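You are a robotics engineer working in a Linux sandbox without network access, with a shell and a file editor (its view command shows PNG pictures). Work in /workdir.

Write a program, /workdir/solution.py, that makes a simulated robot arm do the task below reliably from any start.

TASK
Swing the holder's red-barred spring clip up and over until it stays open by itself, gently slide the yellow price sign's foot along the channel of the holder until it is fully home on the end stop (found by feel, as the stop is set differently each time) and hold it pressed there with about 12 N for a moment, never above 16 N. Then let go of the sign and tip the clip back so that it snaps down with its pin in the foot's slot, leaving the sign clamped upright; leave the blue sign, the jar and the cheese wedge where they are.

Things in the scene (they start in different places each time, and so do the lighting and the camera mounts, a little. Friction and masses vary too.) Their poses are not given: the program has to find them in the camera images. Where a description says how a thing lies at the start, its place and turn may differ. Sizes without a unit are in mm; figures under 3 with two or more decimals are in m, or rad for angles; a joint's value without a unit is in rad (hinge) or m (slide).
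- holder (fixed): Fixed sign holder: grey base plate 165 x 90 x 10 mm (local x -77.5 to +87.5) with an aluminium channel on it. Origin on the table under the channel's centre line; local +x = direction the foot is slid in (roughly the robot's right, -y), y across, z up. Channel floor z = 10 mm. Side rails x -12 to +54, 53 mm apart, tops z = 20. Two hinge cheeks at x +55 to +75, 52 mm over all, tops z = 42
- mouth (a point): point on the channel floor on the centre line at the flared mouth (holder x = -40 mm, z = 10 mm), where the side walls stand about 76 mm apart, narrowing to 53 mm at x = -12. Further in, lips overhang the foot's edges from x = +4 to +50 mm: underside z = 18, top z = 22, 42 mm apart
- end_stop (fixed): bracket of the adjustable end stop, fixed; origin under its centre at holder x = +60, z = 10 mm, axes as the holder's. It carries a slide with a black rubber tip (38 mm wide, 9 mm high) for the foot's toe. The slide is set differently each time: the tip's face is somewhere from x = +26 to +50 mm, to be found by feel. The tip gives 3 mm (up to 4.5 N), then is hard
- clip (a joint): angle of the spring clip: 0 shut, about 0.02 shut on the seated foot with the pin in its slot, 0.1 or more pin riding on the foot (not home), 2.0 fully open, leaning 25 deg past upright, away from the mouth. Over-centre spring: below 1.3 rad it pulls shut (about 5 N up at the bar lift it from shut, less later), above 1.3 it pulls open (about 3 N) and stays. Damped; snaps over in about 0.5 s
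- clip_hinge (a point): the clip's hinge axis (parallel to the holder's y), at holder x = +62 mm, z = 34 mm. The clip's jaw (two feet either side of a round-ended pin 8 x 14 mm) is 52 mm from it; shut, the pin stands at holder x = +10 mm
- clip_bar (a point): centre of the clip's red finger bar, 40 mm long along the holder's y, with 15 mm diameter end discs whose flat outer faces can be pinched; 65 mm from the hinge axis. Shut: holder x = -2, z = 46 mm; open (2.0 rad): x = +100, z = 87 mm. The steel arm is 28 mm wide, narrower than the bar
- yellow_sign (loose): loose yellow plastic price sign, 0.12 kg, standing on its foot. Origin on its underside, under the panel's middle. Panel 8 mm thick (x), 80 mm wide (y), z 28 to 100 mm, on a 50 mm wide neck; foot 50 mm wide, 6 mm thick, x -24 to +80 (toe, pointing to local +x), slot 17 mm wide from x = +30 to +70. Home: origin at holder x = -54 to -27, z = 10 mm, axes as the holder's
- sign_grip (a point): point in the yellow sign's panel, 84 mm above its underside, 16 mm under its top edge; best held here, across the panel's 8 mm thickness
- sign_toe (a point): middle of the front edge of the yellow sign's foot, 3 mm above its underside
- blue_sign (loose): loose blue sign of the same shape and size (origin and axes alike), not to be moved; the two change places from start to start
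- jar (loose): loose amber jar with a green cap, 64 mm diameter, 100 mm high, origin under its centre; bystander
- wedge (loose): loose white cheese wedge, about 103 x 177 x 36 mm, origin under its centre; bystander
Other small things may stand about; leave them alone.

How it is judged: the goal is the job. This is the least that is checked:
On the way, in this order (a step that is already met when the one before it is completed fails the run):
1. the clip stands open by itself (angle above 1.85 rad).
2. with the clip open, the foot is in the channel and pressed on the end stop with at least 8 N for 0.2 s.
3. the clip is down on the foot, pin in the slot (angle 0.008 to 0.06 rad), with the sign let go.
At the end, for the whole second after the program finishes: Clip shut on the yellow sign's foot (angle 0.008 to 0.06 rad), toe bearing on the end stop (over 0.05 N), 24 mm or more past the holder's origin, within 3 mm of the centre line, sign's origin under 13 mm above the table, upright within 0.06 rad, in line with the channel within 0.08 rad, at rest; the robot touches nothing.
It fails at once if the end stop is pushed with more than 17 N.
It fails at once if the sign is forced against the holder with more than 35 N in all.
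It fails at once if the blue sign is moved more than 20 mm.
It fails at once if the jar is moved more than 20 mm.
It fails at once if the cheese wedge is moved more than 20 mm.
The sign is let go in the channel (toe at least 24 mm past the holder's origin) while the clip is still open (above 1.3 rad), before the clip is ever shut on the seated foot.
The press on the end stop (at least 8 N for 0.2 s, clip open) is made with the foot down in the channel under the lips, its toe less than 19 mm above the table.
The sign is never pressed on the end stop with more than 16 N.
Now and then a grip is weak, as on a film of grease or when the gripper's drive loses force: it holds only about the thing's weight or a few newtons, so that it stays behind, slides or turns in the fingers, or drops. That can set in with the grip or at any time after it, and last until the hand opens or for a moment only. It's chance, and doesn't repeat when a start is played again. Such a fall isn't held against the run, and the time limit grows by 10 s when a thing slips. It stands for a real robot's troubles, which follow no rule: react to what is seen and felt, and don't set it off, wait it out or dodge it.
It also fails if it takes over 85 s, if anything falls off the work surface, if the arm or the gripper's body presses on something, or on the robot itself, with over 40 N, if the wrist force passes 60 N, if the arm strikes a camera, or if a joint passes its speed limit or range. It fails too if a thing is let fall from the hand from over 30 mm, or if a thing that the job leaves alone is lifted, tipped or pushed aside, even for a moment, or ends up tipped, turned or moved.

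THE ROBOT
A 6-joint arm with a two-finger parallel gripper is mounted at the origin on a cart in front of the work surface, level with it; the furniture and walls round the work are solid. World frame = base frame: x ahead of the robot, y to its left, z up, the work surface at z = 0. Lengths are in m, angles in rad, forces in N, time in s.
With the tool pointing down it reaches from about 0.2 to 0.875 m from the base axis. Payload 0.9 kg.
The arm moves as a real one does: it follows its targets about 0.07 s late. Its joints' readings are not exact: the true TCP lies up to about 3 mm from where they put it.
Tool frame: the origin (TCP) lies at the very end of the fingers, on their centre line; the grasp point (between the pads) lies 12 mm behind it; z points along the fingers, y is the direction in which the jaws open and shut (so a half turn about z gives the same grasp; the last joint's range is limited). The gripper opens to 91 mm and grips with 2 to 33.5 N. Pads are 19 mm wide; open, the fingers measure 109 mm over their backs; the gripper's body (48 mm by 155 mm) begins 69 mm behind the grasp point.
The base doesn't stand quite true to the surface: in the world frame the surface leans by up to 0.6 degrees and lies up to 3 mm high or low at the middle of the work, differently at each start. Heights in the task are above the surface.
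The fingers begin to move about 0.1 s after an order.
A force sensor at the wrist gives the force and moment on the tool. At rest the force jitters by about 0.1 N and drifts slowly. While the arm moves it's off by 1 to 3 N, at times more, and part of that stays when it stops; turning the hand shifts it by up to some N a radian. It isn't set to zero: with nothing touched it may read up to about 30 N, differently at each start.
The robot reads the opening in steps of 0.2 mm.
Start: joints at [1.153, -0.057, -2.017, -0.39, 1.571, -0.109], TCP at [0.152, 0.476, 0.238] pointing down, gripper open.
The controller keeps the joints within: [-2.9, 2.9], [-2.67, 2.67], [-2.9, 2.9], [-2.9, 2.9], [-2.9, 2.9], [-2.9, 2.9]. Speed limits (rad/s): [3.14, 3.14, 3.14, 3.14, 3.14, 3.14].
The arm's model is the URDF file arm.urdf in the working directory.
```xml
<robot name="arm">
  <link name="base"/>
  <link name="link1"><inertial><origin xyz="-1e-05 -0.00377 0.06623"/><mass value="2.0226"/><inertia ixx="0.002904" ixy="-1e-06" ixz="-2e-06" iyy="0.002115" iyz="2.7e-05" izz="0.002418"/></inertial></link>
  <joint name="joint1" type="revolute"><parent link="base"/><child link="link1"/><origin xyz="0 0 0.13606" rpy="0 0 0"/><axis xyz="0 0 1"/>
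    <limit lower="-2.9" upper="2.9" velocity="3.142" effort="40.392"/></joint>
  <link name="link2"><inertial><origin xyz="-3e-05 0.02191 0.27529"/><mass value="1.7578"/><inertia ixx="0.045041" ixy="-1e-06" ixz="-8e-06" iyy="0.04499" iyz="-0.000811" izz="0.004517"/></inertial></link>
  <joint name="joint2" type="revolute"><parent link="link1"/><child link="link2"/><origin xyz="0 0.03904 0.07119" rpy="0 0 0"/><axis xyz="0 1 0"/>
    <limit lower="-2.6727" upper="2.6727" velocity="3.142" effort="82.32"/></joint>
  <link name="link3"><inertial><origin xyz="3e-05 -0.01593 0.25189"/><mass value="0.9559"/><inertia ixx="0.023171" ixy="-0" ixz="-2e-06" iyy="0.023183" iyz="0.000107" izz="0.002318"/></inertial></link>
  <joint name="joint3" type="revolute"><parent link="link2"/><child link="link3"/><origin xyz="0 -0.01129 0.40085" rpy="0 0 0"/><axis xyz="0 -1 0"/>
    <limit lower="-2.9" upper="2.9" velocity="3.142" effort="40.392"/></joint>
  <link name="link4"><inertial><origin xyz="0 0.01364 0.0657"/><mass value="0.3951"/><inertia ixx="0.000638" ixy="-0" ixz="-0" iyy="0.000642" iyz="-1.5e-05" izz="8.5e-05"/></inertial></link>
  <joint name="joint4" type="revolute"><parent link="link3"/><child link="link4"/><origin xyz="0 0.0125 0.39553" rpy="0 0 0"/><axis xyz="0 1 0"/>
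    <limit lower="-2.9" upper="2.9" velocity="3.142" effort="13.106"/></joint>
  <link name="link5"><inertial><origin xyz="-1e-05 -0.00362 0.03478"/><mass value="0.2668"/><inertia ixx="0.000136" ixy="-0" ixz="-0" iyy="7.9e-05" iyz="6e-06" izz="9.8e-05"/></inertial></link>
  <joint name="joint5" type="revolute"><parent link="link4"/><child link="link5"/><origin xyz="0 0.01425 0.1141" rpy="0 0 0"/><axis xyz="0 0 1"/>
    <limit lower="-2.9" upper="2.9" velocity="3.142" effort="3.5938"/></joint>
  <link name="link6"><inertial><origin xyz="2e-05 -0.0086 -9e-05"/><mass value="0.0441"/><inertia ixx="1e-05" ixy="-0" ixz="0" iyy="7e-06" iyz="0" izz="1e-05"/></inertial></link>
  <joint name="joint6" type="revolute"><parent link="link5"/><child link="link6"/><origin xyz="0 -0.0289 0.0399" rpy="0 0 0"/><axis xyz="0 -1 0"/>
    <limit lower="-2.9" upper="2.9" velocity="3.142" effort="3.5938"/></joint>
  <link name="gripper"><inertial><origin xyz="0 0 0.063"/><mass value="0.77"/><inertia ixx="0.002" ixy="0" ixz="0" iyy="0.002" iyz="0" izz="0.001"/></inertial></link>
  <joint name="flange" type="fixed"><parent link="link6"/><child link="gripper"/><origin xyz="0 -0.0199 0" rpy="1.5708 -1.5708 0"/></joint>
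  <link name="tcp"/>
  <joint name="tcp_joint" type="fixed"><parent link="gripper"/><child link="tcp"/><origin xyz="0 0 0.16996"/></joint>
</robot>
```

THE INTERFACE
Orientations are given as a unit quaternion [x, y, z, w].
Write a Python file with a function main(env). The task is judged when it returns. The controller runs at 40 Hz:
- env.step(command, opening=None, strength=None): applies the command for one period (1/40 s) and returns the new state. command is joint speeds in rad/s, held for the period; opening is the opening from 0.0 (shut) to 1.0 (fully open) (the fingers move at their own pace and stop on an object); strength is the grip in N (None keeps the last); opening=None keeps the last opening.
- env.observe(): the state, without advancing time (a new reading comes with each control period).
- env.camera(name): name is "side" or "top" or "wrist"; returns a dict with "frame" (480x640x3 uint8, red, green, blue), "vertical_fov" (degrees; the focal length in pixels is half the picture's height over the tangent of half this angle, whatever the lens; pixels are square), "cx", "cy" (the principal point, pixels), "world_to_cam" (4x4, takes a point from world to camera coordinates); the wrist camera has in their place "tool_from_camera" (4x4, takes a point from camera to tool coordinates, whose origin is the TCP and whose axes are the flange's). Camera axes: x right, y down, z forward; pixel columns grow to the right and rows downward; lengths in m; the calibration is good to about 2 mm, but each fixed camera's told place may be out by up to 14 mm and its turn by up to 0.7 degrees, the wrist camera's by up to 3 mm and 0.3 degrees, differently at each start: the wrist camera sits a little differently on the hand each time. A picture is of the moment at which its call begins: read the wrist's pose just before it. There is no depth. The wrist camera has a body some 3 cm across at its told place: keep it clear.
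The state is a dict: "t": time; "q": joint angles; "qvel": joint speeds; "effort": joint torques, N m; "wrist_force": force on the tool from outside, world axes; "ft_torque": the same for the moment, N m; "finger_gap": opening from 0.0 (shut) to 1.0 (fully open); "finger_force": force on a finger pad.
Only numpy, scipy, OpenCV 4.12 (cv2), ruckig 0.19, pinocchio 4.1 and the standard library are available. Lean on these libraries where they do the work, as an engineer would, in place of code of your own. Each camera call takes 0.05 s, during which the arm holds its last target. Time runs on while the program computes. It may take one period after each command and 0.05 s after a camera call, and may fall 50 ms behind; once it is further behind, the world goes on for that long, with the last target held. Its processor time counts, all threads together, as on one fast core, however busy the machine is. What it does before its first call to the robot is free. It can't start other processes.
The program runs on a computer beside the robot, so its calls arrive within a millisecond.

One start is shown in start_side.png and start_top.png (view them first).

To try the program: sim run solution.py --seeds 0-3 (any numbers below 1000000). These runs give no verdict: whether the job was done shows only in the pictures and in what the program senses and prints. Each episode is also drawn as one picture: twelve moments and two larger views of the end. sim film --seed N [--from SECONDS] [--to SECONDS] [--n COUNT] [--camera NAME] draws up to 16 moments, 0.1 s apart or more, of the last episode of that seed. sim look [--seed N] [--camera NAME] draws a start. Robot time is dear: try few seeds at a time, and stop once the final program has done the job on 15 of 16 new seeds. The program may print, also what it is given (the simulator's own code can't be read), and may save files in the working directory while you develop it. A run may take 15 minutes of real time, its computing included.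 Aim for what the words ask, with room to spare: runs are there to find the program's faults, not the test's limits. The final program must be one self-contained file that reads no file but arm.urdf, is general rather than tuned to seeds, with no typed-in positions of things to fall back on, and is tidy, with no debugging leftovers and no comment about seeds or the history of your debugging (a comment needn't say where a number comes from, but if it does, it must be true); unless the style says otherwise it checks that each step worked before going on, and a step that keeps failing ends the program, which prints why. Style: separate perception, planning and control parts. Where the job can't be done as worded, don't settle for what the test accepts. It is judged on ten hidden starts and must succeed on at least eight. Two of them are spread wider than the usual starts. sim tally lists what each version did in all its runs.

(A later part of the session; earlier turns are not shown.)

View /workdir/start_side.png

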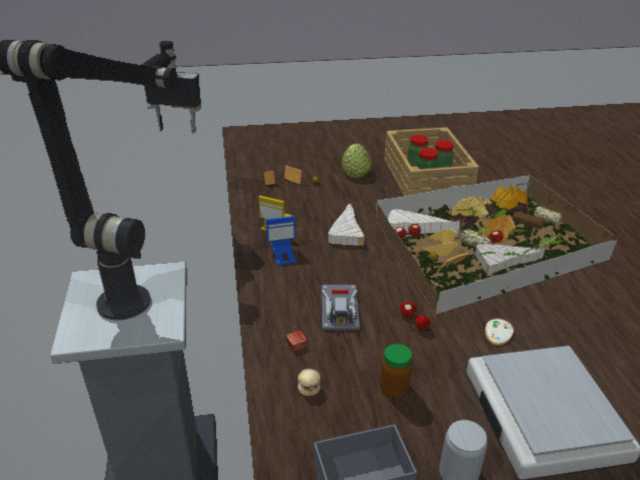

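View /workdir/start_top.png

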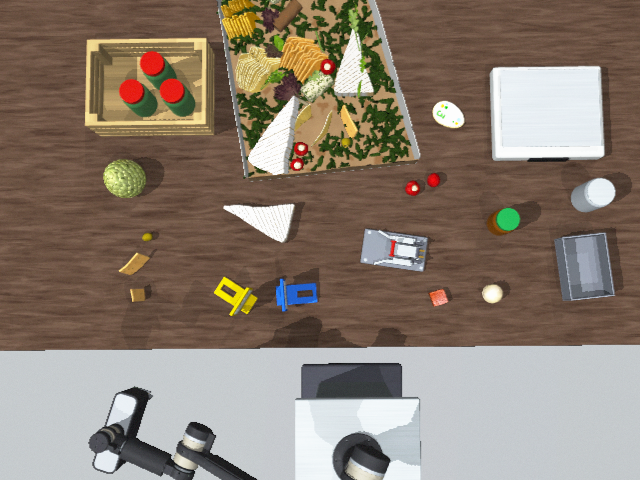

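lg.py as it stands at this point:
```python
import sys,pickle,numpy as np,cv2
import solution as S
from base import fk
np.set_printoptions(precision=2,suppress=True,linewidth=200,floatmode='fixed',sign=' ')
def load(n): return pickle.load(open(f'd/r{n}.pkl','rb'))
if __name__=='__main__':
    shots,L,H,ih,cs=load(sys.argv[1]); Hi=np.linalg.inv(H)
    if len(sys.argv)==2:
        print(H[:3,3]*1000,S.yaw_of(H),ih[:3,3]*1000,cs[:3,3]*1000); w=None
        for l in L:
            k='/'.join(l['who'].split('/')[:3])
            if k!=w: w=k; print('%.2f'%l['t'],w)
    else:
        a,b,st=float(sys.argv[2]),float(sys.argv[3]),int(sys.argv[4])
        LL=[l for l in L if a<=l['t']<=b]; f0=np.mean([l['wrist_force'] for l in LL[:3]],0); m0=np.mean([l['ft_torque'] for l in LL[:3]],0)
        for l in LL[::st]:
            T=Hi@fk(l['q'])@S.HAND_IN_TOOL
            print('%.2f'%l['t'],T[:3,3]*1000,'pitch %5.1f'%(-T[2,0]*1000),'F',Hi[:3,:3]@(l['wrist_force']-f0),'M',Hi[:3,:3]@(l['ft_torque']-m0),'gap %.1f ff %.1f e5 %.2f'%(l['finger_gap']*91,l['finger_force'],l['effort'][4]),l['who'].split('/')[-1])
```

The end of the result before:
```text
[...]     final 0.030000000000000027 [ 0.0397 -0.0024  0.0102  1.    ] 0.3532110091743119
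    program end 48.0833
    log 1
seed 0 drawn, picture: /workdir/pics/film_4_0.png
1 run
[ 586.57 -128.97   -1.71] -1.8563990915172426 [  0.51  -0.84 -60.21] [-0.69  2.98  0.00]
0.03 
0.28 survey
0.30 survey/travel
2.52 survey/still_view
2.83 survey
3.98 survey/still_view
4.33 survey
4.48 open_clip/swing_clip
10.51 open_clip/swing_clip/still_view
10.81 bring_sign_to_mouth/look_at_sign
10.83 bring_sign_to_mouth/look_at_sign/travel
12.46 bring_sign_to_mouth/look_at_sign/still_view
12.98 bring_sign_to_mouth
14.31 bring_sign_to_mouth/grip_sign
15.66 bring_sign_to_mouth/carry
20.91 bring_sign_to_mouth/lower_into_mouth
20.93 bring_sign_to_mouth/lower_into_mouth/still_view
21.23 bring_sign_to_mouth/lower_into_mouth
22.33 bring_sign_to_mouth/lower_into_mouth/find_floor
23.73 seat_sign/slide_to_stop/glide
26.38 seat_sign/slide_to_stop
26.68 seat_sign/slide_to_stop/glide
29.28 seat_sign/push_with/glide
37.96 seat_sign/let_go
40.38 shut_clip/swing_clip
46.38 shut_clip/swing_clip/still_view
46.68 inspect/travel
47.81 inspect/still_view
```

```bash
cd /workdir; python3 lg.py 1 5.8 9.8 5; python3 lg.py 1 22.4 39.8 5; python3 lg.py 1 42.5 46 5; python3 -c "
from lg import *
shots,L,H,ih,cs=load(1)
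print([(i,round(s['t'],1),s['who']) for i,s in enumerate(shots) if 'slipping' not in s['who']])
I=[s['frame'][...,::-1] for s in shots[3:] if 'slipping' not in s['who']]
I+=[I[0]*0]*(9-len(I))
cv2.imwrite('m.png',np.vstack([np.hstack(I[k:k+3]) for k in (0,3,6)]))"
```

View /workdir/m.png

View /workdir/pics/film_4_0.png

```text
5.81 [-4.32  0.47 39.04] pitch   0.5 F [-0.07  0.01  0.02] M [ 0.00  0.00 -0.00] gap 59.5 ff 0.0 e5 0.05 swing_clip
5.93 [-4.35  0.48 39.06] pitch   0.6 F [-0.04  0.04 -0.02] M [ 0.00 -0.01 -0.01] gap 53.4 ff 0.0 e5 0.06 swing_clip
6.06 [-4.35  0.40 39.00] pitch   0.4 F [-0.01  0.01 -0.02] M [-0.02 -0.00 -0.02] gap 46.2 ff 0.0 e5 0.05 swing_clip
6.18 [-4.36  0.33 38.94] pitch   0.3 F [-0.00 -0.07 -0.03] M [ 0.00  0.00  0.01] gap 49.4 ff 0.0 e5 0.05 swing_clip
6.31 [-4.37  0.30 38.91] pitch   0.2 F [ 0.01 -0.08 -0.15] M [-0.02  0.00  0.02] gap 46.4 ff 0.0 e5 0.05 swing_clip
6.43 [-4.38  0.30 38.91] pitch   0.2 F [-0.01 -0.03 -0.06] M [ 0.00  0.01  0.02] gap 42.7 ff 0.0 e5 0.05 swing_clip
6.56 [-4.31  1.45 39.21] pitch   3.1 F [-0.30  8.21 -5.46] M [ 1.33  0.17  0.00] gap 39.9 ff 20.0 e5 -0.16 swing_clip
6.68 [-4.38  1.52 38.96] pitch   2.5 F [-0.36  5.50 -2.70] M [ 0.83  0.02  0.01] gap 39.9 ff 20.0 e5 -0.11 swing_clip
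6.81 [-4.37  1.54 38.92] pitch   1.9 F [-0.20  4.18 -1.94] M [ 0.68  0.00  0.02] gap 39.9 ff 20.0 e5 -0.10 swing_clip
6.93 [-4.35  1.55 38.92] pitch   1.1 F [-0.31  3.31 -1.41] M [ 0.64  0.00 -0.00] gap 39.9 ff 20.0 e5 -0.08 swing_clip
7.06 [-4.35  1.56 38.94] pitch   0.6 F [-0.25  3.49 -1.55] M [ 0.73  0.00  0.02] gap 39.9 ff 20.0 e5 -0.08 swing_clip
7.18 [-4.24  1.38 39.60] pitch  -0.0 F [-0.58  9.92 -7.53] M [ 2.01  0.15  0.05] gap 39.9 ff 20.0 e5 -0.14 swing_clip
7.31 [-3.21  1.29 44.07] pitch  -0.5 F [-0.86 13.61 -9.41] M [ 2.33  0.34  0.01] gap 39.9 ff 20.0 e5 -0.35 swing_clip
7.43 [-0.71  1.28 51.53] pitch  -0.7 F [-1.04 13.28 -9.46] M [ 2.35  0.34 -0.00] gap 39.9 ff 20.0 e5 -0.35 swing_clip
7.56 [  2.91   1.27  59.17] pitch  -0.7 F [-1.20 13.74 -9.59] M [ 2.37  0.34 -0.01] gap 39.9 ff 20.0 e5 -0.35 swing_clip
7.68 [  7.40   1.24  66.22] pitch  -0.7 F [-1.31 12.75 -8.94] M [ 2.33  0.47 -0.02] gap 39.9 ff 20.0 e5 -0.51 swing_clip
7.81 [ 12.67   1.20  72.58] pitch  -0.6 F [-2.61 13.27 -8.72] M [ 2.28  0.59 -0.03] gap 39.9 ff 20.0 e5 -0.67 swing_clip
7.93 [ 18.54   1.22  78.22] pitch  -0.2 F [-3.95 11.83 -7.17] M [ 2.13  0.74 -0.06] gap 39.9 ff 20.0 e5 -0.83 swing_clip
8.06 [ 25.02   1.22  82.94] pitch   0.1 F [-4.31 10.75 -6.20] M [ 1.88  0.91 -0.06] gap 39.9 ff 20.0 e5 -1.03 swing_clip
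8.18 [ 32.00   1.22  86.81] pitch   0.7 F [-5.19  8.24 -3.35] M [ 1.50  1.06 -0.08] gap 39.9 ff 20.0 e5 -1.20 swing_clip
8.31 [ 39.58   1.29  89.85] pitch   1.7 F [-5.27  5.15  0.00] M [ 0.91  1.17 -0.11] gap 39.9 ff 20.0 e5 -1.29 swing_clip
8.43 [ 47.88   1.35  91.95] pitch   2.8 F [-4.92  1.03  4.07] M [ 0.25  1.18 -0.11] gap 39.9 ff 20.0 e5 -1.29 swing_clip
8.56 [ 56.98   1.40  92.94] pitch   3.9 F [-4.17 -2.29  7.82] M [-0.44  1.01 -0.10] gap 39.9 ff 20.0 e5 -1.22 swing_clip
8.68 [ 67.02   1.33  92.74] pitch   4.4 F [-2.42  0.07  4.61] M [-0.02  0.69 -0.10] gap 39.9 ff 20.0 e5 -0.88 swing_clip
8.81 [ 77.23   1.28  90.92] pitch   4.5 F [-1.26 -0.61  4.96] M [-0.15  0.38 -0.08] gap 39.9 ff 20.0 e5 -0.47 swing_clip
8.93 [ 85.38   1.23  88.29] pitch   4.0 F [ 0.27 -0.86  4.16] M [-0.04  0.18 -0.07] gap 39.9 ff 20.0 e5 -0.28 swing_clip
9.06 [ 90.71   1.13  85.94] pitch   3.2 F [ 0.99  2.31  1.85] M [ 0.42  0.12 -0.02] gap 39.9 ff 20.0 e5 -0.26 swing_clip
9.18 [ 91.69   1.11  85.43] pitch   2.8 F [ 0.93  2.58  2.60] M [ 0.42  0.04 -0.02] gap 39.9 ff 20.0 e5 -0.17 swing_clip
9.31 [92.66 -0.88 83.35] pitch  -3.3 F [ 0.57 -0.20 -0.63] M [-0.01 -0.00  0.00] gap 45.8 ff 0.0 e5 0.05 swing_clip
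9.43 [89.71 -1.50 82.18] pitch  -4.9 F [-0.06 -0.23  0.19] M [-0.02  0.00  0.01] gap 58.5 ff 0.0 e5 0.02 swing_clip
9.56 [89.31 -1.47 82.16] pitch  -4.7 F [ 0.17  0.12 -0.08] M [ 0.01 -0.00  0.01] gap 59.9 ff 0.0 e5 -0.03 swing_clip
9.68 [89.29 -1.46 82.16] pitch  -4.7 F [ 0.39  0.02 -0.00] M [ 0.00 -0.03 -0.00] gap 60.1 ff 0.0 e5 -0.03 swing_clip
22.41 [-113.15    1.12   76.61] pitch  -0.0 F [ 0.04  0.01 -0.04] M [ 0.01 -0.00 -0.00] gap 7.9 ff 33.5 e5 -0.09 find_floor
22.53 [-113.15    1.10   76.61] pitch  -0.1 F [ 0.03  0.01 -0.01] M [-0.00 -0.00  0.01] gap 7.9 ff 33.5 e5 -0.08 find_floor
22.66 [-113.13    1.12   76.45] pitch  -0.0 F [ 0.22 -0.05  0.09] M [-0.01 -0.02  0.01] gap 7.9 ff 33.5 e5 -0.07 find_floor
22.78 [-113.14    1.11   75.73] pitch  -0.1 F [ 0.10 -0.08  0.61] M [-0.09 -0.01  0.01] gap 7.9 ff 33.5 e5 -0.07 find_floor
22.91 [-113.17    1.41   75.65] pitch   0.0 F [-0.26 -0.96  2.74] M [-0.26 -0.07 -0.05] gap 7.9 ff 33.4 e5 -0.05 find_floor
23.03 [-113.17    1.40   75.64] pitch   0.0 F [-0.01 -0.84  2.74] M [-0.27 -0.09 -0.04] gap 7.9 ff 33.4 e5 -0.04 find_floor
23.16 [-113.18    1.38   75.63] pitch   0.0 F [-0.13 -0.69  3.02] M [-0.22 -0.06 -0.01] gap 7.9 ff 33.4 e5 -0.03 find_floor
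23.28 [-113.19    1.32   75.64] pitch  -0.0 F [-0.44  0.09  3.90] M [-0.03  0.02  0.01] gap 7.9 ff 33.4 e5 -0.02 find_floor
23.41 [-113.17    1.11   75.68] pitch  -0.0 F [-0.60  0.88  3.30] M [ 0.17  0.06  0.04] gap 7.9 ff 33.5 e5 -0.04 find_floor
23.53 [-112.99    0.73   75.67] pitch  -0.8 F [-0.31  0.59  2.01] M [ 0.12 -0.02  0.02] gap 7.9 ff 33.5 e5 -0.03 find_floor
23.66 [-112.83    0.38   75.68] pitch  -1.4 F [ 0.41  0.22  0.63] M [ 0.09 -0.03 -0.01] gap 7.9 ff 33.5 e5 0.03 find_floor
23.78 [-112.73    0.28   75.93] pitch  -0.1 F [-0.29  0.28  0.16] M [-0.00  0.01 -0.01] gap 7.9 ff 33.5 e5 -0.01 glide
23.91 [-110.36    0.59   76.52] pitch  -0.0 F [ 0.27  0.26 -0.19] M [-0.00 -0.01  0.01] gap 7.9 ff 33.5 e5 -0.04 glide
24.03 [-107.76    0.74   76.87] pitch   0.1 F [ 0.17 -0.12 -0.37] M [ 0.01 -0.02  0.01] gap 7.9 ff 33.5 e5 -0.08 glide
24.16 [-105.25    0.87   77.08] pitch   0.1 F [ 0.02  0.04  0.20] M [ 0.01 -0.01 -0.01] gap 7.9 ff 33.5 e5 -0.07 glide
24.28 [-102.71    0.94   77.21] pitch   0.0 F [-0.04  0.39  0.11] M [-0.01 -0.00  0.02] gap 7.9 ff 33.5 e5 -0.08 glide
24.41 [-100.26    0.96   77.25] pitch  -0.0 F [ 0.31 -0.06  0.10] M [ 0.01 -0.02 -0.02] gap 7.9 ff 33.5 e5 -0.08 glide
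24.53 [-97.75   0.99  77.27] pitch  -0.1 F [ 0.34 -0.09  0.21] M [ 0.01  0.02  0.00] gap 7.9 ff 33.5 e5 -0.08 glide
24.66 [-95.26   1.00  77.30] pitch  -0.0 F [-0.20 -0.30  0.19] M [-0.02  0.01  0.00] gap 7.9 ff 33.5 e5 -0.08 glide
24.78 [-92.76   0.99  77.28] pitch  -0.1 F [ 0.11 -0.49  0.04] M [-0.01 -0.01 -0.02] gap 7.9 ff 33.5 e5 -0.07 glide
24.91 [-90.27   1.02  77.31] pitch  -0.1 F [-0.02 -0.32 -0.12] M [-0.02 -0.00 -0.01] gap 7.9 ff 33.5 e5 -0.08 glide
25.03 [-87.78   1.00  77.29] pitch  -0.1 F [ 0.18  0.28 -0.57] M [-0.00  0.00 -0.00] gap 7.9 ff 33.5 e5 -0.08 glide
25.16 [-85.26   1.01  77.30] pitch  -0.1 F [ 0.46  0.05  0.00] M [-0.02  0.00  0.01] gap 7.9 ff 33.5 e5 -0.08 glide
25.28 [-82.75   1.01  77.29] pitch  -0.1 F [ 0.43  0.12  0.14] M [-0.02 -0.00  0.01] gap 7.9 ff 33.5 e5 -0.09 glide
25.41 [-80.24   1.00  77.30] pitch  -0.1 F [-0.22  0.02 -0.10] M [-0.00 -0.01 -0.01] gap 7.9 ff 33.5 e5 -0.08 glide
25.53 [-77.85   1.01  77.30] pitch   0.2 F [ 0.04  0.13 -0.14] M [ 0.01  0.11  0.00] gap 7.9 ff 33.5 e5 -0.10 glide
25.66 [-75.36   0.87  77.12] pitch   0.1 F [-0.15 -0.17 -0.45] M [ 0.00  0.04  0.00] gap 7.9 ff 33.5 e5 -0.12 glide
25.78 [-72.83   0.86  77.11] pitch   0.1 F [-0.21 -0.09 -0.27] M [ 0.01  0.04  0.01] gap 7.9 ff 33.5 e5 -0.13 glide
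25.91 [-70.32   0.90  77.15] pitch   0.1 F [-0.07  0.08 -0.45] M [-0.01  0.08  0.03] gap 7.9 ff 33.5 e5 -0.14 glide
26.03 [-67.83   0.89  77.12] pitch   0.1 F [ 0.12  0.12 -0.29] M [-0.01  0.09 -0.00] gap 7.9 ff 33.5 e5 -0.16 glide
26.16 [-65.33   0.89  77.15] pitch   0.2 F [ 0.39  0.46 -1.30] M [-0.03  0.09  0.02] gap 7.9 ff 33.5 e5 -0.18 glide
26.28 [-62.85   0.89  77.16] pitch   0.2 F [-0.24 -0.26 -1.00] M [-0.02  0.10 -0.00] gap 7.9 ff 33.5 e5 -0.19 glide
26.41 [-60.45   0.89  77.14] pitch   0.1 F [ 0.42  0.09 -1.00] M [-0.05  0.11  0.00] gap 7.9 ff 33.5 e5 -0.20 slide_to_stop
26.53 [-59.96   0.90  77.14] pitch  -0.1 F [ 0.18 -0.03 -0.97] M [-0.01  0.10  0.01] gap 7.9 ff 33.5 e5 -0.19 slide_to_stop
26.66 [-59.97   0.91  77.13] pitch  -0.1 F [ 0.14 -0.10 -0.93] M [-0.03  0.10  0.01] gap 7.9 ff 33.5 e5 -0.19 slide_to_stop
26.78 [-59.65   0.90  77.18] pitch  -0.0 F [ 0.37  0.01 -1.23] M [-0.05  0.13  0.01] gap 7.9 ff 33.5 e5 -0.19 glide
26.91 [-58.68   0.90  77.18] pitch  -0.0 F [-0.07 -0.16 -1.43] M [-0.03  0.14 -0.00] gap 7.9 ff 33.5 e5 -0.20 glide
27.03 [-57.66   0.90  77.18] pitch  -0.0 F [ 0.05  0.06 -1.16] M [-0.04  0.15 -0.01] gap 7.9 ff 33.5 e5 -0.20 glide
27.16 [-56.63   0.94  77.23] pitch   0.0 F [ 0.10  0.09 -1.43] M [-0.04  0.15  0.01] gap 7.9 ff 33.5 e5 -0.21 glide
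27.28 [-55.63   0.92  77.19] pitch   0.0 F [-0.28  0.32 -1.75] M [-0.03  0.16 -0.01] gap 7.9 ff 33.5 e5 -0.22 glide
27.41 [-54.59   0.93  77.20] pitch   0.0 F [-0.12  0.13 -1.45] M [-0.03  0.19 -0.01] gap 7.9 ff 33.5 e5 -0.23 glide
27.53 [-53.58   0.96  77.21] pitch   0.0 F [-0.26  0.13 -1.29] M [-0.05  0.17 -0.00] gap 7.9 ff 33.5 e5 -0.24 glide
27.66 [-52.58   0.97  77.21] pitch   0.0 F [-0.34 -0.13 -1.57] M [-0.05  0.19  0.02] gap 7.9 ff 33.5 e5 -0.25 glide
27.78 [-51.59   0.96  77.20] pitch   0.1 F [-0.25 -0.23 -1.49] M [-0.06  0.17  0.00] gap 7.9 ff 33.5 e5 -0.25 glide
27.91 [-50.59   0.98  77.21] pitch   0.0 F [-0.03  0.18 -1.64] M [-0.05  0.18  0.00] gap 7.9 ff 33.5 e5 -0.26 glide
28.03 [-49.61   0.97  77.20] pitch   0.1 F [-0.23 -0.06 -1.34] M [-0.06  0.20 -0.00] gap 7.9 ff 33.5 e5 -0.28 glide
28.16 [-48.59   0.99  77.22] pitch   0.1 F [-0.25  0.10 -1.77] M [-0.06  0.18  0.01] gap 7.9 ff 33.5 e5 -0.28 glide
28.28 [-47.58   0.97  77.18] pitch   0.1 F [-0.12 -0.27 -1.65] M [-0.04  0.20  0.02] gap 7.9 ff 33.5 e5 -0.30 glide
28.41 [-46.61   0.99  77.18] pitch   0.1 F [-0.01  0.06 -1.49] M [-0.04  0.19 -0.01] gap 7.9 ff 33.5 e5 -0.30 glide
28.53 [-45.59   0.99  77.18] pitch   0.0 F [ 0.01  0.10 -1.65] M [-0.04  0.19 -0.00] gap 7.9 ff 33.5 e5 -0.31 glide
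28.66 [-44.56   1.00  77.16] pitch  -0.0 F [-0.27  0.32 -1.51] M [-0.03  0.19  0.00] gap 7.9 ff 33.5 e5 -0.30 glide
28.78 [-43.56   1.02  77.18] pitch  -0.1 F [-0.24 -0.10 -1.49] M [-0.06  0.19 -0.00] gap 7.9 ff 33.5 e5 -0.30 glide
28.91 [-42.73   1.05  77.22] pitch   0.2 F [-0.81 -0.13 -1.45] M [-0.06  0.34 -0.01] gap 7.9 ff 33.5 e5 -0.31 glide
29.03 [-42.25   1.08  77.32] pitch   1.0 F [-1.42 -0.05 -1.27] M [-0.05  0.47 -0.00] gap 7.7 ff 33.5 e5 -0.45 glide
29.16 [-41.67   1.07  77.40] pitch   1.7 F [-1.83  0.19 -0.80] M [-0.10  0.60 -0.04] gap 7.7 ff 33.5 e5 -0.61 glide
29.28 [-41.00   1.06  77.47] pitch   2.2 F [-2.64 -0.49 -0.76] M [-0.16  0.78 -0.04] gap 7.7 ff 33.6 e5 -0.78 glide
29.41 [-40.52   1.06  77.52] pitch   2.5 F [-3.30 -0.53 -0.07] M [-0.17  0.91 -0.07] gap 7.7 ff 33.6 e5 -0.96 glide
29.53 [-40.03   1.09  77.54] pitch   2.8 F [-4.37 -0.91 -0.13] M [-0.22  1.04 -0.08] gap 7.7 ff 33.6 e5 -1.15 glide
29.66 [-39.57   1.11  77.56] pitch   3.1 F [-5.01 -0.86  0.51] M [-0.28  1.22 -0.10] gap 7.7 ff 33.6 e5 -1.36 glide
29.78 [-39.49   1.14  77.67] pitch   3.5 F [-5.95 -0.96  0.64] M [-0.26  1.37 -0.09] gap 7.7 ff 33.6 e5 -1.40 glide
29.91 [-39.44   1.13  77.71] pitch   4.2 F [-6.40 -0.85  0.53] M [-0.26  1.44 -0.11] gap 7.7 ff 33.6 e5 -1.49 glide
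30.03 [-39.39   1.10  77.73] pitch   4.8 F [-6.64 -0.86  0.80] M [-0.29  1.50 -0.11] gap 7.7 ff 33.6 e5 -1.56 glide
30.16 [-39.35   1.08  77.78] pitch   5.5 F [-7.10 -0.88  0.99] M [-0.29  1.59 -0.14] gap 7.7 ff 33.6 e5 -1.65 glide
30.28 [-39.28   1.07  77.82] pitch   6.3 F [-7.55 -0.90  1.10] M [-0.31  1.65 -0.12] gap 7.7 ff 33.6 e5 -1.73 glide
30.41 [-39.22   1.05  77.86] pitch   6.8 F [-7.77 -0.81  1.06] M [-0.30  1.71 -0.14] gap 7.7 ff 33.6 e5 -1.80 glide
30.53 [-39.16   1.06  77.92] pitch   7.4 F [-8.03 -0.84  1.32] M [-0.31  1.78 -0.14] gap 7.7 ff 33.6 e5 -1.87 glide
30.66 [-39.07   1.03  77.94] pitch   7.9 F [-8.26 -0.89  1.36] M [-0.33  1.86 -0.14] gap 7.7 ff 33.6 e5 -1.93 glide
30.78 [-39.04   1.02  77.97] pitch   8.4 F [-8.74 -1.12  1.53] M [-0.34  1.90 -0.16] gap 7.7 ff 33.7 e5 -1.98 glide
30.91 [-39.00   1.02  78.01] pitch   8.9 F [-8.79 -1.08  1.57] M [-0.34  1.94 -0.15] gap 7.7 ff 33.7 e5 -2.03 glide
31.03 [-38.92   1.01  78.04] pitch   9.3 F [-8.92 -1.11  1.52] M [-0.33  1.99 -0.15] gap 7.7 ff 33.7 e5 -2.08 glide
31.16 [-38.92   1.01  78.08] pitch   9.8 F [-9.35 -1.03  1.55] M [-0.34  2.03 -0.14] gap 7.7 ff 33.7 e5 -2.13 glide
31.28 [-38.87   1.00  78.09] pitch  10.1 F [-9.52 -1.00  1.54] M [-0.34  2.07 -0.15] gap 7.7 ff 33.7 e5 -2.17 glide
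31.41 [-38.82   0.98  78.10] pitch  10.4 F [-9.66 -0.98  1.65] M [-0.36  2.10 -0.15] gap 7.7 ff 33.7 e5 -2.21 glide
31.53 [-38.76   1.00  78.17] pitch  10.7 F [-9.75 -0.99  1.69] M [-0.36  2.16 -0.15] gap 7.7 ff 33.7 e5 -2.25 glide
31.66 [-38.75   0.99  78.18] pitch  11.0 F [-9.94 -1.04  1.55] M [-0.34  2.18 -0.16] gap 7.7 ff 33.7 e5 -2.28 glide
31.78 [-38.69   0.98  78.20] pitch  11.3 F [-10.02  -1.10   1.69] M [-0.34  2.20 -0.15] gap 7.9 ff 33.7 e5 -2.31 glide
31.91 [-38.67   0.96  78.20] pitch  11.6 F [-10.04  -0.90   1.59] M [-0.35  2.23 -0.15] gap 7.9 ff 33.7 e5 -2.34 glide
32.03 [-38.65   0.97  78.23] pitch  11.8 F [-10.31  -0.95   1.71] M [-0.34  2.25 -0.16] gap 7.9 ff 33.7 e5 -2.37 glide
32.16 [-38.58   0.97  78.27] pitch  12.0 F [-10.34  -1.15   1.83] M [-0.36  2.27 -0.15] gap 7.9 ff 33.7 e5 -2.39 glide
32.28 [-38.56   0.95  78.27] pitch  12.2 F [-10.47  -0.92   1.65] M [-0.34  2.31 -0.15] gap 7.9 ff 33.7 e5 -2.41 glide
32.41 [-38.56   0.97  78.29] pitch  12.4 F [-10.69  -1.08   1.74] M [-0.32  2.34 -0.17] gap 7.9 ff 33.7 e5 -2.43 glide
32.53 [-38.54   0.95  78.30] pitch  12.6 F [-10.66  -0.94   1.53] M [-0.32  2.33 -0.15] gap 7.9 ff 33.7 e5 -2.46 glide
32.66 [-38.47   0.96  78.33] pitch  12.8 F [-10.54  -1.04   1.64] M [-0.36  2.37 -0.15] gap 7.9 ff 33.8 e5 -2.47 glide
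32.78 [-38.44   0.94  78.33] pitch  12.9 F [-10.62  -1.07   1.83] M [-0.35  2.37 -0.15] gap 7.9 ff 33.8 e5 -2.49 glide
32.91 [-38.43   0.95  78.36] pitch  13.1 F [-10.76  -1.08   1.66] M [-0.32  2.39 -0.15] gap 7.9 ff 33.8 e5 -2.52 glide
33.03 [-38.45   0.95  78.36] pitch  13.2 F [-10.80  -1.09   1.72] M [-0.32  2.40 -0.13] gap 7.9 ff 33.8 e5 -2.53 glide
33.16 [-38.41   0.94  78.39] pitch  13.3 F [-10.84  -1.02   1.77] M [-0.36  2.39 -0.14] gap 7.9 ff 33.8 e5 -2.55 glide
33.28 [-38.35   0.94  78.40] pitch  13.5 F [-10.95  -1.11   1.76] M [-0.33  2.44 -0.14] gap 7.9 ff 33.8 e5 -2.56 glide
33.41 [-38.34   0.94  78.45] pitch  13.6 F [-11.05  -0.90   1.66] M [-0.31  2.47 -0.15] gap 7.9 ff 33.8 e5 -2.57 glide
33.53 [-38.34   0.95  78.45] pitch  13.8 F [-11.06  -0.99   1.69] M [-0.33  2.48 -0.16] gap 7.9 ff 33.8 e5 -2.59 glide
33.66 [-38.33   0.93  78.43] pitch  13.8 F [-11.11  -0.99   1.54] M [-0.31  2.49 -0.17] gap 7.9 ff 33.8 e5 -2.59 glide
33.78 [-38.33   0.94  78.44] pitch  13.9 F [-11.19  -0.98   1.48] M [-0.32  2.46 -0.15] gap 7.9 ff 33.8 e5 -2.60 glide
33.91 [-38.32   0.93  78.44] pitch  13.9 F [-11.07  -0.84   1.59] M [-0.30  2.48 -0.16] gap 7.9 ff 33.8 e5 -2.60 glide
34.03 [-38.30   0.95  78.45] pitch  13.8 F [-11.05  -0.94   1.48] M [-0.30  2.49 -0.14] gap 7.9 ff 33.8 e5 -2.60 glide
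34.16 [-38.34   0.95  78.45] pitch  13.7 F [-10.48  -0.56   1.16] M [-0.23  2.38 -0.11] gap 7.9 ff 33.8 e5 -2.60 glide
34.28 [-38.40   0.92  78.42] pitch  13.4 F [-9.78 -0.23  0.54] M [-0.14  2.24 -0.09] gap 7.9 ff 33.8 e5 -2.60 glide
34.41 [-38.46   0.87  78.38] pitch  13.2 F [-8.96  0.32 -0.19] M [-0.06  2.08 -0.07] gap 7.9 ff 33.8 e5 -2.60 glide
34.53 [-38.49   0.86  78.36] pitch  12.5 F [-8.35  0.54 -0.59] M [ 0.01  2.01 -0.07] gap 7.9 ff 33.8 e5 -2.51 glide
34.66 [-38.52   0.84  78.35] pitch  11.5 F [-7.94  0.93 -1.06] M [ 0.09  1.93 -0.04] gap 7.9 ff 33.8 e5 -2.39 glide
34.78 [-38.56   0.78  78.31] pitch  10.6 F [-7.42  1.39 -1.65] M [ 0.15  1.83 -0.02] gap 7.9 ff 33.8 e5 -2.28 glide
34.91 [-38.60   0.77  78.32] pitch   9.6 F [-6.82  1.43 -2.25] M [ 0.21  1.74  0.03] gap 7.9 ff 33.8 e5 -2.16 glide
35.03 [-38.65   0.70  78.27] pitch   8.7 F [-6.33  1.53 -2.89] M [ 0.21  1.66  0.01] gap 7.9 ff 33.8 e5 -2.06 glide
35.16 [-38.76   0.66  78.16] pitch   7.9 F [-5.88  1.55 -2.56] M [ 0.20  1.59  0.03] gap 7.9 ff 33.8 e5 -1.97 glide
35.28 [-38.84   0.63  78.09] pitch   7.2 F [-5.59  1.00 -2.20] M [ 0.19  1.51  0.00] gap 7.9 ff 33.8 e5 -1.89 glide
35.41 [-38.92   0.59  78.02] pitch   6.5 F [-5.18  1.03 -2.14] M [ 0.18  1.44  0.01] gap 7.9 ff 33.8 e5 -1.81 glide
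35.53 [-39.01   0.56  77.94] pitch   5.9 F [-4.67  1.02 -1.98] M [ 0.18  1.39  0.02] gap 7.9 ff 33.7 e5 -1.74 glide
35.66 [-39.09   0.51  77.88] pitch   5.4 F [-4.59  1.08 -2.01] M [ 0.20  1.32  0.01] gap 7.9 ff 33.7 e5 -1.68 glide
35.78 [-39.17   0.50  77.78] pitch   4.5 F [-4.47  1.24 -1.69] M [ 0.27  1.30  0.04] gap 7.7 ff 33.7 e5 -1.64 glide
35.91 [-39.26   0.59  77.64] pitch   3.1 F [-4.27  1.03 -1.51] M [ 0.25  1.31  0.03] gap 7.7 ff 33.7 e5 -1.63 glide
36.03 [-39.46   0.81  77.39] pitch   1.5 F [-4.37  0.63 -0.86] M [ 0.15  1.26  0.00] gap 7.7 ff 33.7 e5 -1.58 glide
36.16 [-39.63   0.93  77.22] pitch   0.2 F [-4.19  0.47 -0.89] M [ 0.10  1.17 -0.01] gap 7.7 ff 33.7 e5 -1.49 glide
36.28 [-39.84   1.01  77.12] pitch  -0.5 F [-3.96  0.51 -0.93] M [ 0.07  1.13 -0.02] gap 7.7 ff 33.6 e5 -1.42 glide
36.41 [-40.09   1.03  77.03] pitch  -0.8 F [-3.86  0.25 -1.12] M [ 0.07  1.06  0.01] gap 7.7 ff 33.6 e5 -1.34 glide
36.53 [-40.29   1.04  76.99] pitch  -1.0 F [-3.55  0.61 -0.97] M [ 0.07  1.02  0.01] gap 7.7 ff 33.6 e5 -1.27 glide
36.66 [-40.46   1.05  76.97] pitch  -1.1 F [-3.21  0.25 -1.02] M [ 0.05  0.94  0.01] gap 7.7 ff 33.6 e5 -1.20 glide
36.78 [-40.66   1.02  76.92] pitch  -1.2 F [-3.01  0.20 -1.02] M [ 0.07  0.88  0.00] gap 7.7 ff 33.6 e5 -1.12 glide
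36.91 [-40.85   1.03  76.94] pitch  -1.3 F [-2.87  0.54 -1.13] M [ 0.09  0.84 -0.02] gap 7.7 ff 33.6 e5 -1.03 glide
37.03 [-41.01   1.02  76.93] pitch  -1.4 F [-2.52  0.54 -1.33] M [ 0.10  0.79 -0.01] gap 7.7 ff 33.6 e5 -0.94 glide
37.16 [-41.16   1.00  76.90] pitch  -1.5 F [-2.39  0.40 -1.12] M [ 0.08  0.76 -0.01] gap 7.7 ff 33.6 e5 -0.85 glide
37.28 [-41.30   0.98  76.89] pitch  -1.5 F [-2.09  0.51 -1.34] M [ 0.09  0.70 -0.00] gap 7.7 ff 33.6 e5 -0.75 glide
37.41 [-41.41   0.98  76.87] pitch  -1.6 F [-1.99  0.59 -1.27] M [ 0.08  0.65 -0.00] gap 7.7 ff 33.6 e5 -0.66 glide
37.53 [-41.57   1.02  76.94] pitch  -1.3 F [-1.63  0.50 -1.18] M [ 0.05  0.62 -0.00] gap 7.7 ff 33.6 e5 -0.60 glide
37.66 [-41.67   1.03  76.95] pitch  -1.1 F [-1.35  0.43 -1.10] M [ 0.06  0.56 -0.02] gap 7.7 ff 33.5 e5 -0.56 glide
37.78 [-41.76   1.06  77.00] pitch  -1.0 F [-1.28  0.36 -0.89] M [ 0.04  0.53  0.01] gap 7.7 ff 33.5 e5 -0.53 glide
37.96 [-41.87   1.08  77.03] pitch  -0.7 F [-1.21  0.42 -0.84] M [ 0.05  0.49  0.00] gap 7.7 ff 33.5 e5 -0.48 let_go
38.08 [-41.93   1.07  77.01] pitch  -0.6 F [-1.20  0.19 -0.76] M [ 0.04  0.47 -0.01] gap 7.9 ff 27.2 e5 -0.47 let_go
38.21 [-41.61   1.50  77.40] pitch  -2.0 F [-0.06  0.24  0.65] M [-0.01  0.09 -0.00] gap 8.3 ff 1.0 e5 -0.23 let_go
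38.33 [-41.61   1.56  77.47] pitch  -1.9 F [-0.38  0.49  0.73] M [ 0.01  0.13 -0.01] gap 8.6 ff 0.4 e5 -0.12 let_go
38.46 [-41.70   1.58  77.49] pitch  -1.5 F [-0.12  0.35  1.11] M [-0.01  0.07 -0.01] gap 9.1 ff 0.3 e5 -0.07 let_go
38.58 [-41.65   1.62  77.55] pitch  -1.6 F [ 0.37  0.26  1.63] M [-0.01 -0.04  0.00] gap 9.7 ff 0.0 e5 0.04 let_go
38.71 [-41.77   1.60  77.53] pitch  -1.0 F [ 0.14  0.25  1.46] M [-0.00 -0.00 -0.00] gap 10.2 ff 0.0 e5 0.04 let_go
38.83 [-41.89   1.58  77.51] pitch  -0.6 F [ 0.23  0.18  1.49] M [-0.01 -0.02  0.01] gap 10.7 ff 0.0 e5 0.05 let_go
38.96 [-41.95   1.59  77.52] pitch  -0.3 F [ 0.05  0.42  1.54] M [ 0.01 -0.02 -0.02] gap 11.2 ff 0.0 e5 0.05 let_go
39.08 [-41.96   1.61  77.54] pitch  -0.2 F [ 0.08  0.25  1.51] M [-0.00 -0.03 -0.01] gap 11.6 ff 0.0 e5 0.05 let_go
39.21 [-41.97   1.58  77.51] pitch  -0.1 F [ 0.09  0.13  1.48] M [ 0.02 -0.01 -0.01] gap 17.9 ff 0.0 e5 0.05 let_go
39.33 [-42.01   1.46  77.41] pitch  -0.1 F [-0.05 -0.01  1.58] M [ 0.01 -0.01  0.01] gap 28.8 ff 0.0 e5 0.05 let_go
39.46 [-41.99   1.36  77.31] pitch  -0.1 F [-0.05  0.17  1.58] M [-0.01 -0.03 -0.00] gap 29.9 ff 0.0 e5 0.05 let_go
39.58 [-41.99   1.36  77.33] pitch  -0.1 F [ 0.04  0.09  1.54] M [ 0.01 -0.02  0.01] gap 30.0 ff 0.0 e5 0.05 let_go
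39.76 [-41.97   1.23  77.29] pitch  -0.1 F [ 0.36  0.27  1.53] M [ 0.02 -0.02  0.00] gap 30.0 ff 0.0 e5 0.04 let_go
42.51 [ 99.14   0.20  75.40] pitch   0.5 F [ 0.05  0.12 -0.05] M [-0.00 -0.00 -0.01] gap 58.5 ff 0.0 e5 -0.06 swing_clip
42.63 [ 99.38   0.12  75.35] pitch   0.4 F [ 0.02  0.14  0.06] M [ 0.02 -0.01 -0.01] gap 52.0 ff 0.0 e5 -0.06 swing_clip
42.76 [ 99.51   0.02  75.28] pitch   0.2 F [-0.10  0.16 -0.10] M [-0.01  0.01  0.00] gap 47.3 ff 0.0 e5 -0.07 swing_clip
42.88 [99.59 -0.03 75.25] pitch   0.1 F [-0.21  0.17 -0.03] M [-0.01 -0.01  0.01] gap 49.0 ff 0.0 e5 -0.06 swing_clip
43.01 [99.59 -0.05 75.21] pitch   0.1 F [-0.20  0.03  0.00] M [ 0.00  0.01  0.00] gap 45.7 ff 0.0 e5 -0.06 swing_clip
43.13 [ 99.59   0.07  75.28] pitch   0.5 F [-0.22  2.89 -1.91] M [ 0.41 -0.01 -0.00] gap 42.0 ff 1.3 e5 -0.06 swing_clip
43.26 [ 99.57   0.98  75.30] pitch   2.8 F [ 0.25  8.08 -4.02] M [ 1.19 -0.08  0.01] gap 39.9 ff 20.0 e5 -0.21 swing_clip
43.38 [ 99.61   1.04  75.28] pitch   2.3 F [-0.40  4.85 -2.01] M [ 0.63 -0.00  0.02] gap 39.9 ff 20.0 e5 -0.18 swing_clip
43.51 [ 99.62   1.06  75.26] pitch   1.5 F [-0.46  3.94 -1.36] M [ 0.55  0.03  0.02] gap 39.9 ff 20.0 e5 -0.21 swing_clip
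43.63 [ 99.63   1.07  75.23] pitch   0.7 F [-0.64  2.97 -0.76] M [ 0.44  0.09 -0.01] gap 39.9 ff 20.0 e5 -0.26 swing_clip
43.76 [ 99.62   1.10  75.26] pitch   0.6 F [-0.62  3.32 -0.79] M [ 0.58  0.06  0.01] gap 39.9 ff 20.0 e5 -0.26 swing_clip
43.88 [ 99.15   0.96  75.65] pitch   0.2 F [ 0.80 10.01 -7.51] M [ 1.84 -0.26  0.02] gap 39.9 ff 20.0 e5 -0.16 swing_clip
44.01 [ 96.32   0.78  77.73] pitch  -1.1 F [  2.02  15.37 -10.31] M [ 2.63 -0.51  0.02] gap 39.7 ff 20.0 e5 -0.05 swing_clip
44.13 [ 90.11   0.85  81.28] pitch  -1.1 F [ 2.75 13.41 -8.57] M [ 2.30 -0.77  0.01] gap 39.9 ff 20.0 e5 0.32 swing_clip
44.26 [ 83.09   0.95  84.31] pitch  -0.5 F [ 4.31 11.79 -6.63] M [ 1.93 -0.96  0.04] gap 39.9 ff 20.0 e5 0.61 swing_clip
44.38 [ 75.81   1.09  86.41] pitch   0.1 F [ 5.29  6.54 -3.33] M [ 1.16 -1.06  0.01] gap 39.9 ff 20.0 e5 0.88 swing_clip
44.51 [ 68.05   1.26  87.65] pitch   1.1 F [ 4.32  2.04  1.98] M [ 0.20 -1.09  0.03] gap 39.9 ff 20.0 e5 1.05 swing_clip
44.63 [ 58.65   1.38  87.77] pitch   2.3 F [ 4.79 -0.51  5.79] M [-0.40 -0.91  0.04] gap 39.9 ff 20.0 e5 1.19 swing_clip
44.76 [ 47.63   1.42  86.41] pitch   4.1 F [ 2.83  1.17  2.90] M [ 0.09 -0.67  0.01] gap 39.9 ff 20.0 e5 0.82 swing_clip
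44.88 [ 38.70   1.40  83.95] pitch   4.3 F [ 1.16  4.87  1.41] M [ 0.66 -0.47 -0.01] gap 39.9 ff 20.0 e5 0.52 swing_clip
45.01 [ 34.97   1.35  82.54] pitch   3.8 F [ 1.28  6.53  0.61] M [ 1.01 -0.41 -0.01] gap 39.9 ff 20.0 e5 0.41 swing_clip
45.13 [ 34.34   1.37  82.29] pitch   3.7 F [ 1.47  6.40  0.18] M [ 1.03 -0.39 -0.03] gap 39.9 ff 20.0 e5 0.41 swing_clip
45.26 [30.11 -1.82 79.13] pitch  -4.5 F [-0.99 -0.33 -0.23] M [ 0.00  0.06  0.00] gap 52.3 ff 0.0 e5 -0.09 swing_clip
45.38 [31.58 -2.11 78.96] pitch  -5.4 F [ 0.06  0.07 -0.10] M [ 0.01 -0.02  0.03] gap 59.4 ff 0.0 e5 -0.06 swing_clip
45.51 [31.63 -2.04 78.97] pitch  -5.1 F [ 0.24  0.04 -0.11] M [ 0.01 -0.03  0.00] gap 59.9 ff 0.0 e5 -0.05 swing_clip
45.63 [32.88 -2.05 78.97] pitch  -5.2 F [-0.23  0.05 -0.19] M [-0.01 -0.01 -0.00] gap 60.1 ff 0.0 e5 -0.06 swing_clip
45.76 [33.73 -2.11 78.96] pitch  -5.5 F [-0.32 -0.15  0.07] M [ 0.02  0.00 -0.01] gap 60.1 ff 0.0 e5 -0.06 swing_clip
45.88 [34.11 -3.36 82.19] pitch  -9.5 F [ 0.48 -0.20 -1.41] M [-0.01 -0.02  0.02] gap 60.1 ff 0.0 e5 -0.06 swing_clip
[(0, 0.1, '__init__'), (1, 2.8, 'survey/still_view'), (2, 4.2, 'survey/still_view'), (3, 10.7, 'open_clip/swing_clip/still_view'), (4, 12.7, 'bring_sign_to_mouth/look_at_sign/still_view'), (5, 15.6, 'bring_sign_to_mouth/grip_sign'), (23, 21.2, 'bring_sign_to_mouth/lower_into_mouth/still_view'), (24, 37.9, 'seat_sign/let_go'), (25, 39.6, 'seat_sign/let_go'), (26, 46.6, 'shut_clip/swing_clip/still_view'), (27, 48.0, 'inspect/still_view')]
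```

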